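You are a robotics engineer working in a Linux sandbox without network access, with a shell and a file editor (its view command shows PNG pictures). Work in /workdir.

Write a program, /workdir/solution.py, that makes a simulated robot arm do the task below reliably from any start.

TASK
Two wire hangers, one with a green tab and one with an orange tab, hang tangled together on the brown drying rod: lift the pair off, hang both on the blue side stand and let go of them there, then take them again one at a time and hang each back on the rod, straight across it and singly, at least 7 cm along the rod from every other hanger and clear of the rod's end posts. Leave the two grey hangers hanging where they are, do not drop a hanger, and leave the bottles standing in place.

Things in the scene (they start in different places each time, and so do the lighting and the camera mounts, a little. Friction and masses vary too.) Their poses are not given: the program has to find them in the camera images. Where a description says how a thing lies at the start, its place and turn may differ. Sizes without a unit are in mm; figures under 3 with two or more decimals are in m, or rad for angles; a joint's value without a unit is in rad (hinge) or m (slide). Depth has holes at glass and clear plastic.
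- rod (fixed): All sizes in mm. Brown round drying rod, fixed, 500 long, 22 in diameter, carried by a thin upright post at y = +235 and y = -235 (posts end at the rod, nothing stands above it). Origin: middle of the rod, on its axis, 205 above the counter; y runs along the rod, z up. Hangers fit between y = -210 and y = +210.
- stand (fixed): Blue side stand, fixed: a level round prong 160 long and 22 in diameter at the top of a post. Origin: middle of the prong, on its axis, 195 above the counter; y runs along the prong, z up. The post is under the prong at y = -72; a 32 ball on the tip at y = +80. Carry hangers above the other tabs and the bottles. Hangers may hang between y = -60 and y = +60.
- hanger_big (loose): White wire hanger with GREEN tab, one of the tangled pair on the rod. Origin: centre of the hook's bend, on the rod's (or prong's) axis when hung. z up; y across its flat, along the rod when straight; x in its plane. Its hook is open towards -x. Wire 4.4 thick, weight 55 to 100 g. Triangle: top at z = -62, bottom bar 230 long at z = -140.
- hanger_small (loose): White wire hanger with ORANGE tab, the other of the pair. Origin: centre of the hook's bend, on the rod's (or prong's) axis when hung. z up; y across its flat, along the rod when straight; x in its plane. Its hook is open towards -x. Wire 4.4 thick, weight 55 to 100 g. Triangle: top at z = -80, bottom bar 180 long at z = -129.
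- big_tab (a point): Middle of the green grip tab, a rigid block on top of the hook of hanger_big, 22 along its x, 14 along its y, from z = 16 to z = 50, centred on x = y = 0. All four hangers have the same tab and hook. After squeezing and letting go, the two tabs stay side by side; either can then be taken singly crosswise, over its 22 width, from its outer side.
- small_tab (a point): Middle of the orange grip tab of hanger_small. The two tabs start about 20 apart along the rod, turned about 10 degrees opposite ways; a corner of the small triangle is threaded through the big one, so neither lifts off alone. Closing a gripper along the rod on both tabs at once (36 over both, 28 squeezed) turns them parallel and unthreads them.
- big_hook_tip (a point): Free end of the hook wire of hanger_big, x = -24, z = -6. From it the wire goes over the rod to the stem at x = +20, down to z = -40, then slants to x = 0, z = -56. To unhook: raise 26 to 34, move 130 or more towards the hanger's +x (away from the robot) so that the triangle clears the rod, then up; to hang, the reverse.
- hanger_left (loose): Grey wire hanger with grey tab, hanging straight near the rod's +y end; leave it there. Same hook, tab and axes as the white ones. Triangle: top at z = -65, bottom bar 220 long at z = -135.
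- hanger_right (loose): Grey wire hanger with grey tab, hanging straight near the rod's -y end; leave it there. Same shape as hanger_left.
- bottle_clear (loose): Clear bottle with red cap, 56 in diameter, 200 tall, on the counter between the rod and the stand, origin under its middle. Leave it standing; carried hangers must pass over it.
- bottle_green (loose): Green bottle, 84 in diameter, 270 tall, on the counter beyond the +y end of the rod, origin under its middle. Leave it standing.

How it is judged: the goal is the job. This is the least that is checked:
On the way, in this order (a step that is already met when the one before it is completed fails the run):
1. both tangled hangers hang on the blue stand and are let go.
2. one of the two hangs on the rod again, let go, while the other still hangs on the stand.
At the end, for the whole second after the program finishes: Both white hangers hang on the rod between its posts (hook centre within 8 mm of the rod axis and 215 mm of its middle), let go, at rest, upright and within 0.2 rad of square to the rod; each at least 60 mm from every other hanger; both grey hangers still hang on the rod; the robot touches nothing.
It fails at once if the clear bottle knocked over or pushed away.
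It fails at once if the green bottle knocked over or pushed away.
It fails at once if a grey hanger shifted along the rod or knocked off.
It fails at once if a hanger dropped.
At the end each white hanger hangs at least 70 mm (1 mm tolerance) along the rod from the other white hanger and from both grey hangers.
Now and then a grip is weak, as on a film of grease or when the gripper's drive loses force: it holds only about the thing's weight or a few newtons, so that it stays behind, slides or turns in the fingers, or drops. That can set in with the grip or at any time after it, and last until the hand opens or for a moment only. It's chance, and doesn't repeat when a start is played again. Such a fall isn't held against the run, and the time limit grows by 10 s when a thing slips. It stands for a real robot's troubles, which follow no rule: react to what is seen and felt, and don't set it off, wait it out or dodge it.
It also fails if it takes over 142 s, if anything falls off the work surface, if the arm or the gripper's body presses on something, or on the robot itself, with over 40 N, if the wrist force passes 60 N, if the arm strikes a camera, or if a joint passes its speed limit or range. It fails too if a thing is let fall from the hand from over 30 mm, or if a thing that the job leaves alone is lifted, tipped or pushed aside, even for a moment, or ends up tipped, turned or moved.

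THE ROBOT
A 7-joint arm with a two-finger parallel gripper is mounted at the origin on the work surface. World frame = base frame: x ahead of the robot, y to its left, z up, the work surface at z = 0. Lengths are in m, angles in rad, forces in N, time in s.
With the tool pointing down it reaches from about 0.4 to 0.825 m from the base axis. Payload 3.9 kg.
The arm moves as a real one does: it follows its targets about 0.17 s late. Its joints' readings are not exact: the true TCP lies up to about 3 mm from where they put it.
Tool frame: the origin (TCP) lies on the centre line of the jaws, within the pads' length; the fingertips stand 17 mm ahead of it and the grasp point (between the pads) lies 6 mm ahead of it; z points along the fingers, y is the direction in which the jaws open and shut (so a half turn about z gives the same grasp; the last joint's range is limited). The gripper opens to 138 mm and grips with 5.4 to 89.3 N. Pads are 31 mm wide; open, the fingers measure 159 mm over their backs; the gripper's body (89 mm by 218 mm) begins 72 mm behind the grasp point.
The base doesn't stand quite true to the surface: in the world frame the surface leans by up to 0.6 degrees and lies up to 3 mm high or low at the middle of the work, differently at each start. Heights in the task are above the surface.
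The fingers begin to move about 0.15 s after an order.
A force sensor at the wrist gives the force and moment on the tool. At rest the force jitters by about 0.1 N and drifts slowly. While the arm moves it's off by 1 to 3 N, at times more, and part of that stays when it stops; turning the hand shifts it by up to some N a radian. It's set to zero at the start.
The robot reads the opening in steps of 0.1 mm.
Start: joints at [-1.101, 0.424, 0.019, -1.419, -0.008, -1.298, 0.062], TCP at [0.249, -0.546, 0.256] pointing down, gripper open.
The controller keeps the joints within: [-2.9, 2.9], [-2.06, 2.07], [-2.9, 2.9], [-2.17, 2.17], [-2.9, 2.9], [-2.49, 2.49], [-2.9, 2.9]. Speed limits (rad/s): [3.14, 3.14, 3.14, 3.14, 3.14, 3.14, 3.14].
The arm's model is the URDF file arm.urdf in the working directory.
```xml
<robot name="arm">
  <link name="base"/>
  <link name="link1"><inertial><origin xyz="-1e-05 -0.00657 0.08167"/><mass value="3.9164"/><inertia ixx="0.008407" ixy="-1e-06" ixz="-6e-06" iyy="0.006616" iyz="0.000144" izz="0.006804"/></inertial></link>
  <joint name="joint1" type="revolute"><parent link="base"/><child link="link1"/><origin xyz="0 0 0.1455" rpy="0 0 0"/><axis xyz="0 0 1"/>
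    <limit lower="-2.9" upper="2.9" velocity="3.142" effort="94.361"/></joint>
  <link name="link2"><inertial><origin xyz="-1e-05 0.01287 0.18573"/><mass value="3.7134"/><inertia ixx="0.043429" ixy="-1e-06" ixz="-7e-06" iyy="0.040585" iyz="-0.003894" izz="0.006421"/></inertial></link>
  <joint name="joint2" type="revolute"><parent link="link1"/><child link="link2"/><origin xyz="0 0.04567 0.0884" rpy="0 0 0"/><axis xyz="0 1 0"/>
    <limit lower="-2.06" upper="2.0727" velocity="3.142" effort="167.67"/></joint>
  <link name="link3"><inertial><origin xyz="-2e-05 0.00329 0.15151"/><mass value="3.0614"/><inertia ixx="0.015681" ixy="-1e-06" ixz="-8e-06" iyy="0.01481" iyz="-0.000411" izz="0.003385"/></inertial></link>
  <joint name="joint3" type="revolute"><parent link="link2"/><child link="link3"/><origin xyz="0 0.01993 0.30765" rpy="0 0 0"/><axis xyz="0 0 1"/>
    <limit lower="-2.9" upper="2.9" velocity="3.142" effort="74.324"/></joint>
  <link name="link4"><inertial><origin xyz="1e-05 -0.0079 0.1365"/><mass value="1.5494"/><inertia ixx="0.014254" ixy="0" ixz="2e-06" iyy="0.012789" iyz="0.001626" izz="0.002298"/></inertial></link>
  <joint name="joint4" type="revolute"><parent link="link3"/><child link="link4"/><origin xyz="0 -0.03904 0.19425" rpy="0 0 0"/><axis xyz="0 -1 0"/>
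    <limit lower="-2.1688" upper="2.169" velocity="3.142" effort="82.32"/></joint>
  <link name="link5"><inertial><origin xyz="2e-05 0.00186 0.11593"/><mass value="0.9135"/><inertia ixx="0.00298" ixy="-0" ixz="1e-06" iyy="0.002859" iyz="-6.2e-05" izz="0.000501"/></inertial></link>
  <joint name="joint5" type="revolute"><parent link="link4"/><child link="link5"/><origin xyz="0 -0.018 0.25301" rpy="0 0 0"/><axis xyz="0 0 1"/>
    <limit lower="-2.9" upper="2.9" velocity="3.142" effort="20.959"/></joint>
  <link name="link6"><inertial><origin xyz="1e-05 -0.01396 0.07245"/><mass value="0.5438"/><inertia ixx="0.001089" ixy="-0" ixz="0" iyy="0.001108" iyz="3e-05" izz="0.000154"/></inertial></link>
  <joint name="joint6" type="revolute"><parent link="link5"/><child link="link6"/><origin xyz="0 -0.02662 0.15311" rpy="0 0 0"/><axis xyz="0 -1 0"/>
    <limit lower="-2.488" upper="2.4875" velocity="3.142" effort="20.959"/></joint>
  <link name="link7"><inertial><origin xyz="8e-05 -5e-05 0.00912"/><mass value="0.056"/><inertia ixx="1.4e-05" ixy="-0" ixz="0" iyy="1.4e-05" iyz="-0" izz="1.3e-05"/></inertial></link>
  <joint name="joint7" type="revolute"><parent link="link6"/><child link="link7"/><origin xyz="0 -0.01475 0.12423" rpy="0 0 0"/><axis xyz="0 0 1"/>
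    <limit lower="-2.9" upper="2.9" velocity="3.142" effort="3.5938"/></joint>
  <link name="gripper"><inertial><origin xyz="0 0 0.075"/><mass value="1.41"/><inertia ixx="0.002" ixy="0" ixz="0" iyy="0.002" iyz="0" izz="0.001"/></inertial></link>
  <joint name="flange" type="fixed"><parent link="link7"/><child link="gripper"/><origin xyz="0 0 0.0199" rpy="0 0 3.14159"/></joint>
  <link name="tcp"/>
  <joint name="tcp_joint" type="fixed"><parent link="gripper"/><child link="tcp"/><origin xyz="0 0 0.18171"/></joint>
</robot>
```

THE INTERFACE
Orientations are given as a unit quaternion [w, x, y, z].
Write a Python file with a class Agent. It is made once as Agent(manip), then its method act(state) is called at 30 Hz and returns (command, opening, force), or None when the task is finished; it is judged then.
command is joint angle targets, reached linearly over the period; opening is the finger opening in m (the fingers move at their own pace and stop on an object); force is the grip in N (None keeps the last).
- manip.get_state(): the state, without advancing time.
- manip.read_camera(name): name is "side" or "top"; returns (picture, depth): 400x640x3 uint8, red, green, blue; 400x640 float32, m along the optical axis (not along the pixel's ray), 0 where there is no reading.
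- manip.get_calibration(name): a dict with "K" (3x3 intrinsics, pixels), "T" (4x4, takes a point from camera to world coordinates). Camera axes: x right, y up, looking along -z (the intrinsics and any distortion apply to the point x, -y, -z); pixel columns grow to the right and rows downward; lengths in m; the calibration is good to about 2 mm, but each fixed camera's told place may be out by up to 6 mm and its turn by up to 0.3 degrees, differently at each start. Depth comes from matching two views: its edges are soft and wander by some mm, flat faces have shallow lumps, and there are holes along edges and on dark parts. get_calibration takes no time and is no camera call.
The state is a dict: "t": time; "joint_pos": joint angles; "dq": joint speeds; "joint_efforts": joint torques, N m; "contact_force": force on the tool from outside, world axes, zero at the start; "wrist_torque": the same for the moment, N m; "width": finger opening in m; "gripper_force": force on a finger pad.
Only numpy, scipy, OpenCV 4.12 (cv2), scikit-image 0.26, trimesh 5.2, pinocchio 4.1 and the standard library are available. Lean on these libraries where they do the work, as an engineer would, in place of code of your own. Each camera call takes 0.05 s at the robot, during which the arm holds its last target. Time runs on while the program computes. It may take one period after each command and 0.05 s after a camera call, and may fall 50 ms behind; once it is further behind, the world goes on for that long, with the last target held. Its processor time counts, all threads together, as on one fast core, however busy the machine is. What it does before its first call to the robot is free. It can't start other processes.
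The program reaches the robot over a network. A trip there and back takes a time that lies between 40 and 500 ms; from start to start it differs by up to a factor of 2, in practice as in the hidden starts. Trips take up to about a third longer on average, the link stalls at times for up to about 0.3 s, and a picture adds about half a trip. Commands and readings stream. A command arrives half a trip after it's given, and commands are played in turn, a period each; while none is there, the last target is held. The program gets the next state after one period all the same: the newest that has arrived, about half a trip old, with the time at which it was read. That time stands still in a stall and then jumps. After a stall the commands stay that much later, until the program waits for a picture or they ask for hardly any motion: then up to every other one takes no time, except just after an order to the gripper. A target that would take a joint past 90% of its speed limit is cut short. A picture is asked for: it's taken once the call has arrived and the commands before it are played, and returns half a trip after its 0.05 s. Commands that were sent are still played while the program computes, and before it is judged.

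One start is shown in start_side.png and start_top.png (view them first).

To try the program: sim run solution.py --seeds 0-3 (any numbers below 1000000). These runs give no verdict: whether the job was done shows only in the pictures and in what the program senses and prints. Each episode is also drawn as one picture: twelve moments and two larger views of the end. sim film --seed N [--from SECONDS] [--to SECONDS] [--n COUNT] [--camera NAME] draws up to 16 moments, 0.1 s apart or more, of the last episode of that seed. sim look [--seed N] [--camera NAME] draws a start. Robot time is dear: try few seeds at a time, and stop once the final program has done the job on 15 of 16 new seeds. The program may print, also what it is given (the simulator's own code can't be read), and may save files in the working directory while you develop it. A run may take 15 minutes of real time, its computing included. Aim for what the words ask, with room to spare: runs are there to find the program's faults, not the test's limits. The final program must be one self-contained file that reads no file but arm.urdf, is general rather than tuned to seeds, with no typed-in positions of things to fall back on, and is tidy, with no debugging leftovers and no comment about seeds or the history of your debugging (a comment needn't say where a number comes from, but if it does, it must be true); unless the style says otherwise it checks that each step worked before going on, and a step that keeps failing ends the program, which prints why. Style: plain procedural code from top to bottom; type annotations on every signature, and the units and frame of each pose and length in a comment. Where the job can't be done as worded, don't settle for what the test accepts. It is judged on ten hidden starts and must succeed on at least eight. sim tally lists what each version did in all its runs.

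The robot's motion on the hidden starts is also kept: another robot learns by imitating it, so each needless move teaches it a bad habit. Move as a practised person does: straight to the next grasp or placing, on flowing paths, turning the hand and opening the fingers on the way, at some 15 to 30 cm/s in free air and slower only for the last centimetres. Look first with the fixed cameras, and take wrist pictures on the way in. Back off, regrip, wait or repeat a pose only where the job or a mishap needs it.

View /workdir/start_side.png

View /workdir/start_top.png

```bash
cd /workdir; ls -la; sim --help; sim run --help; sim film --help; sim look --help; nproc; which python python3; python3 --version
```

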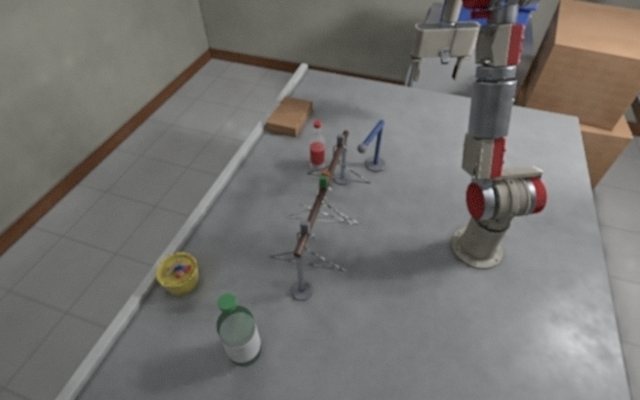

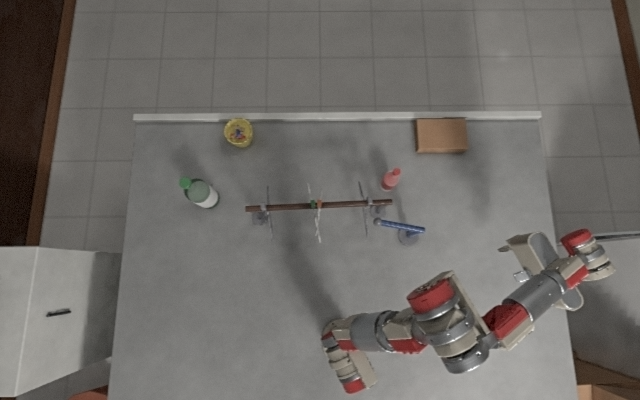

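```text
total 612
drwxr-xr-x  3 agent agent   4096 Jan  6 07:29 .
drwxr-xr-x 23 root  root    4096 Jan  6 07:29 ..
-rw-r--r--  1 agent agent   3475 Jan  1  1970 arm.urdf
drwxr-xr-x  2 agent agent   4096 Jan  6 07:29 pics
-rw-r--r--  1 agent agent 300168 Jan  1  1970 start_side.png
-rw-r--r--  1 agent agent 306441 Jan  1  1970 start_top.png
usage: sim [-h] {run,look,film,tally} ...

positional arguments:
  {run,look,film,tally}

options:
  -h, --help            show this help message and exit
usage: sim run [-h] [--seeds SEEDS] [--film] program

positional arguments:
  program

options:
  -h, --help     show this help message and exit
  --seeds SEEDS
  --film
usage: sim film [-h] [--seed SEED] [--from START] [--to STOP] [--n N]
                [--camera CAMERA]

options:
  -h, --help       show this help message and exit
  --seed SEED
  --from START
  --to STOP
  --n N
  --camera CAMERA
usage: sim look [-h] [--seed SEED] [--camera CAMERA]

options:
  -h, --help       show this help message and exit
  --seed SEED
  --camera CAMERA
4
/bin/python
/bin/python3
Python 3.13.15
```

```bash
cd /workdir; mkdir -p data; cat > grab.py <<'E'
import numpy as np, pickle, time, os, glob
class Agent:
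    def __init__(s, m):
        s.m=m
        d={'s0':m.get_state()}
        for n in ('top','side'):
            d[n]=[m.read_camera(n) for _ in range(3)]
            d[n+'_cal']=m.get_calibration(n)
        d['s1']=m.get_state()
        k=len(glob.glob('data/g*.pkl'))
        pickle.dump(d,open('data/g_%d.pkl'%int(abs(d['top_cal']['T'][0][3])*1e7),'wb'))
        print(d['s0'],d['s1']['t'],d['top_cal'],d['side_cal'])
    def act(s,st): return None
E
sim run grab.py --seeds 0-7; ls -lat data pics
```

```text
seed 0: ran (4.08 s)
  peaks (forces smoothed over 0.04 s; joint_speed as a share of its limit): {'wrist_N': 0.03, 'joint_speed': 0.0}
  printed:
    {'t': 0.0, 'joint_pos': array([-1.09716544,  0.42436332,  0.02615684, -1.42800978, -0.0034619 ,
           -1.29818116,  0.06581578]), 'dq': array([-2.54298330e-03, -2.11379507e-03, -1.83609611e-03, -8.80732234e-05,
            1.84757583e-03,  3.10114327e-03,  1.13214069e-04]), 'joint_efforts': array([-8.25456951e-01, -4.19766683e+01, -9.81334541e-01,  1.22003082e+01,
           -8.56715244e-01, -9.10204097e-02,  2.65024851e-02]), 'contact_force': array([0., 0., 0.]), 'wrist_torque': array([-0.00385106, -0.00249101, -0.0057926 ]), 'gripper_force': 0.0, 'width': 0.137632} 2.6333 {'K': array([[350.8730251 ,   0.        , 319.90228096],
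           [  0.        , 350.8730251 , 196.4109312 ],
           [  0.        ,   0.        ,   1.        ]]), 'T': array([[-0.02434476,  0.97881506, -0.20329389,  0.25890157],
           [-0.99967355, -0.02541277, -0.00264441,  0.05911694],
           [-0.00775465,  0.20316314,  0.97911419,  1.38050124],
           [ 0.        ,  0.        ,  0.        ,  1.        ]])} {'K': array([[382.77777812,   0.        , 318.16799349],
           [  0.        , 382.77777812, 195.09329884],
           [  0.        ,   0.        ,   1.        ]]), 'T': array([[-0.93562515,  0.26801716, -0.22972242,  0.25070888],
           [-0.35278594, -0.68756394,  0.63466362,  0.7897118 ],
           [ 0.01215189,  0.67485008,  0.73785479,  0.99764843],
           [ 0.        ,  0.        ,  0.        ,  1.        ]])}
seed 1: ran (5.2 s)
  peaks (forces smoothed over 0.04 s; joint_speed as a share of its limit): {'wrist_N': 0.09, 'joint_speed': 0.0}
  printed:
    {'t': 0.0, 'joint_pos': array([-1.10618278,  0.42437505,  0.02587354, -1.427951  , -0.00526456,
           -1.29534161,  0.0637608 ]), 'dq': array([-0.00374699, -0.0010752 ,  0.00138987,  0.00205109, -0.00015692,
            0.00152751,  0.00118279]), 'joint_efforts': array([-3.46859343e-01, -4.20455032e+01, -1.37740733e+00,  1.21531959e+01,
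           -8.79525700e-01, -1.08589067e-01,  2.86111464e-02]), 'contact_force': array([0., 0., 0.]), 'wrist_torque': array([ 0.0057162 , -0.0130784 ,  0.00386938]), 'gripper_force': 0.0, 'width': 0.137632} 3.7083 {'K': array([[350.8730251 ,   0.        , 319.90228096],
           [  0.        , 350.8730251 , 196.4109312 ],
           [  0.        ,   0.        ,   1.        ]]), 'T': array([[-3.89038950e-02,  9.78513146e-01, -2.02480886e-01,
             2.52753259e-01],
           [-9.99205992e-01, -3.98383565e-02, -5.40053565e-04,
             7.81408104e-02],
           [-8.59495524e-03,  2.02299105e-01,  9.79286066e-01,
             1.40092062e+00],
           [ 0.00000000e+00,  0.00000000e+00,  0.00000000e+00,
             1.00000000e+00]])} {'K': array([[382.77777812,   0.        , 318.16799349],
           [  0.        , 382.77777812, 195.09329884],
           [  0.        ,   0.        ,   1.        ]]), 'T': array([[-0.94756619,  0.23255815, -0.21916894,  0.25843699],
           [-0.31949941, -0.70276469,  0.63564291,  0.81013381],
           [-0.00620025,  0.67233808,  0.74021825,  1.00689949],
           [ 0.        ,  0.        ,  0.        ,  1.        ]])}
seed 2: ran (5.24 s)
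  peaks (forces smoothed over 0.04 s; joint_speed as a share of its limit): {'wrist_N': 0.29, 'joint_speed': 0.0}
  printed:
    {'t': 0.0, 'joint_pos': array([-1.09673418,  0.42433378,  0.02603226, -1.41975692, -0.00514475,
           -1.29810363,  0.05994327]), 'dq': array([ 0.01194716,  0.00018768,  0.00196576, -0.00032696,  0.00301594,
            0.00067525,  0.00053884]), 'joint_efforts': array([-1.77845464e-01, -4.20316834e+01, -1.69191755e+00,  1.94976097e+01,
           -1.00091565e+00, -4.19633982e-02,  6.45243954e-03]), 'contact_force': array([0., 0., 0.]), 'wrist_torque': array([ 0.0014396 ,  0.00751051, -0.00409051]), 'gripper_force': 0.0, 'width': 0.137632} 3.7417 {'K': array([[350.8730251 ,   0.        , 319.90228096],
           [  0.        , 350.8730251 , 196.4109312 ],
           [  0.        ,   0.        ,   1.        ]]), 'T': array([[-0.09712357,  0.97317372, -0.20856633,  0.25011644],
           [-0.9952612 , -0.09595714,  0.01572806,  0.08458926],
           [-0.00470729,  0.20910554,  0.97788175,  1.40327417],
           [ 0.        ,  0.        ,  0.        ,  1.        ]])} {'K': array([[382.77777812,   0.        , 318.16799349],
           [  0.        , 382.77777812, 195.09329884],
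           [  0.        ,   0.        ,   1.        ]]), 'T': array([[-0.93551085,  0.25979824, -0.23942499,  0.2445697 ],
           [-0.35328727, -0.69318044,  0.62824277,  0.80637435],
           [-0.00274835,  0.67231373,  0.74026123,  1.03115545],
           [ 0.        ,  0.        ,  0.        ,  1.        ]])}
seed 3: ran (4.4 s)
  peaks (forces smoothed over 0.04 s; joint_speed as a share of its limit): {'wrist_N': 0.65, 'joint_speed': 0.01}
  printed:
    {'t': 0.0, 'joint_pos': array([-1.09809084,  0.42437168,  0.02601289, -1.42802749, -0.00338649,
           -1.2955075 ,  0.06521927]), 'dq': array([-4.93312834e-03,  4.94437884e-04,  3.15665018e-03, -1.41980194e-03,
            1.10100616e-02, -5.26260670e-05,  1.13557449e-03]), 'joint_efforts': array([-1.07059113e+00, -4.23407635e+01, -1.79915791e+00,  1.21704221e+01,
           -9.11419456e-01, -9.47982977e-02,  2.80099866e-02]), 'contact_force': array([0., 0., 0.]), 'wrist_torque': array([-0.00380438, -0.00528877, -0.00808745]), 'gripper_force': 0.0, 'width': 0.137632} 2.95 {'K': array([[350.8730251 ,   0.        , 319.90228096],
           [  0.        , 350.8730251 , 196.4109312 ],
           [  0.        ,   0.        ,   1.        ]]), 'T': array([[ 0.02311821,  0.98169898, -0.18903085,  0.25169219],
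           [-0.99970385,  0.02126315, -0.01183589,  0.07349216],
           [-0.00759989,  0.18924849,  0.98189982,  1.40032208],
           [ 0.        ,  0.        ,  0.        ,  1.        ]])} {'K': array([[382.77777812,   0.        , 318.16799349],
           [  0.        , 382.77777812, 195.09329884],
           [  0.        ,   0.        ,   1.        ]]), 'T': array([[-0.93985378,  0.24187385, -0.24118855,  0.22025385],
           [-0.34156849, -0.6705    ,  0.65860513,  0.81625766],
           [-0.00241757,  0.70137493,  0.71278845,  0.98863494],
           [ 0.        ,  0.        ,  0.        ,  1.        ]])}
seed 4: ran (4.51 s)
  peaks (forces smoothed over 0.04 s; joint_speed as a share of its limit): {'wrist_N': 0.24, 'joint_speed': 0.0}
  printed:
    {'t': 0.0, 'joint_pos': array([-1.106102  ,  0.42435467,  0.02593232, -1.41976366, -0.00331875,
           -1.2998465 ,  0.05889513]), 'dq': array([-0.00177965, -0.0020853 , -0.00173308,  0.00173956,  0.00048228,
           -0.0002075 ,  0.00014414]), 'joint_efforts': array([-4.11662868e-01, -4.21990450e+01, -1.43358307e+00,  1.94587180e+01,
           -8.86836831e-01, -9.63494708e-02,  4.34664748e-03]), 'contact_force': array([0., 0., 0.]), 'wrist_torque': array([ 0.01502177, -0.01078926,  0.01613166]), 'gripper_force': 0.0, 'width': 0.137632} 3.0417 {'K': array([[350.8730251 ,   0.        , 319.90228096],
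           [  0.        , 350.8730251 , 196.4109312 ],
           [  0.        ,   0.        ,   1.        ]]), 'T': array([[ 0.08279889,  0.97513467, -0.20556441,  0.25046763],
           [-0.99655381,  0.08204898, -0.01218472,  0.06674875],
           [ 0.0049846 ,  0.20586487,  0.97856773,  1.406826  ],
           [ 0.        ,  0.        ,  0.        ,  1.        ]])} {'K': array([[382.77777812,   0.        , 318.16799349],
           [  0.        , 382.77777812, 195.09329884],
           [  0.        ,   0.        ,   1.        ]]), 'T': array([[-0.95369323,  0.2320323 , -0.19139025,  0.27174404],
           [-0.3005971 , -0.71301224,  0.63344686,  0.78424255],
           [ 0.01051654,  0.66164534,  0.74974319,  1.02302156],
           [ 0.        ,  0.        ,  0.        ,  1.        ]])}
seed 5: ran (4.3 s)
  peaks (forces smoothed over 0.04 s; joint_speed as a share of its limit): {'wrist_N': 0.28, 'joint_speed': 0.0}
  printed:
    {'t': 0.0, 'joint_pos': array([-1.09675593,  0.42435564,  0.0261293 , -1.42801774, -0.00349292,
           -1.29945372,  0.06481161]), 'dq': array([-0.00303153, -0.00310082, -0.00120982, -0.00014602, -0.00255642,
           -0.0031075 , -0.00037544]), 'joint_efforts': array([-8.77009085e-01, -4.18868483e+01, -1.01076442e+00,  1.21730455e+01,
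           -8.74993621e-01, -5.42726109e-02,  3.38201026e-02]), 'contact_force': array([0., 0., 0.]), 'wrist_torque': array([-0.00126951,  0.00339808,  0.00544716]), 'gripper_force': 0.0, 'width': 0.137632} 2.8333 {'K': array([[350.8730251 ,   0.        , 319.90228096],
           [  0.        , 350.8730251 , 196.4109312 ],
           [  0.        ,   0.        ,   1.        ]]), 'T': array([[-0.10143216,  0.97458363, -0.19974551,  0.25136714],
           [-0.99477761, -0.10165267,  0.00917875,  0.07727569],
           [-0.0113592 ,  0.19963338,  0.97980482,  1.38921804],
           [ 0.        ,  0.        ,  0.        ,  1.        ]])} {'K': array([[382.77777812,   0.        , 318.16799349],
           [  0.        , 382.77777812, 195.09329884],
           [  0.        ,   0.        ,   1.        ]]), 'T': array([[-0.94488622,  0.2254665 , -0.23739185,  0.23331828],
           [-0.32664806, -0.69829102,  0.63693853,  0.79756358],
           [-0.0221603 ,  0.67937803,  0.73345376,  1.01622898],
           [ 0.        ,  0.        ,  0.        ,  1.        ]])}
seed 6: ran (4.28 s)
  peaks (forces smoothed over 0.04 s; joint_speed as a share of its limit): {'wrist_N': 0.25, 'joint_speed': 0.0}
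  printed:
    {'t': 0.0, 'joint_pos': array([-1.10619692,  0.424363  ,  0.02586975, -1.42796087, -0.00533765,
           -1.29659199,  0.0573619 ]), 'dq': array([-0.00188252, -0.00224742, -0.00190943,  0.00073191, -0.00119096,
           -0.00122059,  0.00179555]), 'joint_efforts': array([-4.40158058e-01, -4.19732408e+01, -1.43614859e+00,  1.21452882e+01,
           -9.11942147e-01, -1.08429822e-01,  1.55861196e-02]), 'contact_force': array([0., 0., 0.]), 'wrist_torque': array([0.00660874, 0.00240499, 0.00306518]), 'gripper_force': 0.0, 'width': 0.137632} 2.8417 {'K': array([[350.8730251 ,   0.        , 319.90228096],
           [  0.        , 350.8730251 , 196.4109312 ],
           [  0.        ,   0.        ,   1.        ]]), 'T': array([[ 1.25969938e-02,  9.83184731e-01, -1.82178761e-01,
             2.88214595e-01],
           [-9.99918485e-01,  1.27657010e-02, -2.46596684e-04,
             6.07931659e-02],
           [ 2.08318949e-03,  1.82167017e-01,  9.83265396e-01,
             1.39634318e+00],
           [ 0.00000000e+00,  0.00000000e+00,  0.00000000e+00,
             1.00000000e+00]])} {'K': array([[382.77777812,   0.        , 318.16799349],
           [  0.        , 382.77777812, 195.09329884],
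           [  0.        ,   0.        ,   1.        ]]), 'T': array([[-0.94230237,  0.25838493, -0.21284612,  0.25786797],
           [-0.33403273, -0.68375151,  0.6487727 ,  0.79406345],
           [ 0.02209924,  0.68243762,  0.73060969,  1.00964409],
           [ 0.        ,  0.        ,  0.        ,  1.        ]])}
seed 7: ran (5.29 s)
  peaks (forces smoothed over 0.04 s; joint_speed as a share of its limit): {'wrist_N': 2.64, 'joint_speed': 0.02}
  printed:
    {'t': 0.0, 'joint_pos': array([-1.09777201,  0.43337842,  0.02623834, -1.42768978, -0.00565454,
           -1.29504484,  0.06333634]), 'dq': array([-0.00210691, -0.03264424,  0.00169029,  0.040901  ,  0.00040679,
           -0.02284163,  0.00311632]), 'joint_efforts': array([-1.00237715e+00, -2.78718678e+01, -1.31194901e+00,  1.22025928e+01,
           -8.71834068e-01, -8.87888766e-02,  2.68030901e-02]), 'contact_force': array([0., 0., 0.]), 'wrist_torque': array([-0.00806711,  0.00540242,  0.0146355 ]), 'gripper_force': 0.0, 'width': 0.137632} 3.7917 {'K': array([[350.8730251 ,   0.        , 319.90228096],
           [  0.        , 350.8730251 , 196.4109312 ],
           [  0.        ,   0.        ,   1.        ]]), 'T': array([[ 1.03339473e-01,  9.70080247e-01, -2.19693578e-01,
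             2.31474714e-01],
           [-9.94645941e-01,  1.00645847e-01, -2.34492058e-02,
             5.67162399e-02],
           [-6.36365182e-04,  2.20940554e-01,  9.75287069e-01,
             1.38296330e+00],
           [ 0.00000000e+00,  0.00000000e+00,  0.00000000e+00,
             1.00000000e+00]])} {'K': array([[382.77777812,   0.        , 318.16799349],
           [  0.        , 382.77777812, 195.09329884],
           [  0.        ,   0.        ,   1.        ]]), 'T': array([[-0.94378053,  0.23359646, -0.23390382,  0.22734693],
           [-0.3295388 , -0.72074648,  0.60985957,  0.78275638],
           [-0.02612432,  0.65265397,  0.75720559,  1.01726563],
           [ 0.        ,  0.        ,  0.        ,  1.        ]])}
8 run
data:
total 84040
-rw-r--r-- 1 agent agent 10754270 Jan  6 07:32 g_2314747.pkl
drwxr-xr-x 2 agent agent     4096 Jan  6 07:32 .
-rw-r--r-- 1 agent agent 10754270 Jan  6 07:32 g_2882145.pkl
-rw-r--r-- 1 agent agent 10754270 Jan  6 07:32 g_2513671.pkl
-rw-r--r-- 1 agent agent 10754270 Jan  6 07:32 g_2504676.pkl
-rw-r--r-- 1 agent agent 10754270 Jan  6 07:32 g_2589015.pkl
-rw-r--r-- 1 agent agent 10754270 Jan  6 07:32 g_2527532.pkl
-rw-r--r-- 1 agent agent 10754270 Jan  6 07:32 g_2501164.pkl
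-rw-r--r-- 1 agent agent 10754270 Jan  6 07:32 g_2516921.pkl
drwxr-xr-x 4 agent agent     4096 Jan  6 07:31 ..

pics:
total 8
drwxr-xr-x 4 agent agent 4096 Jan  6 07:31 ..
drwxr-xr-x 2 agent agent 4096 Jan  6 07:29 .
```

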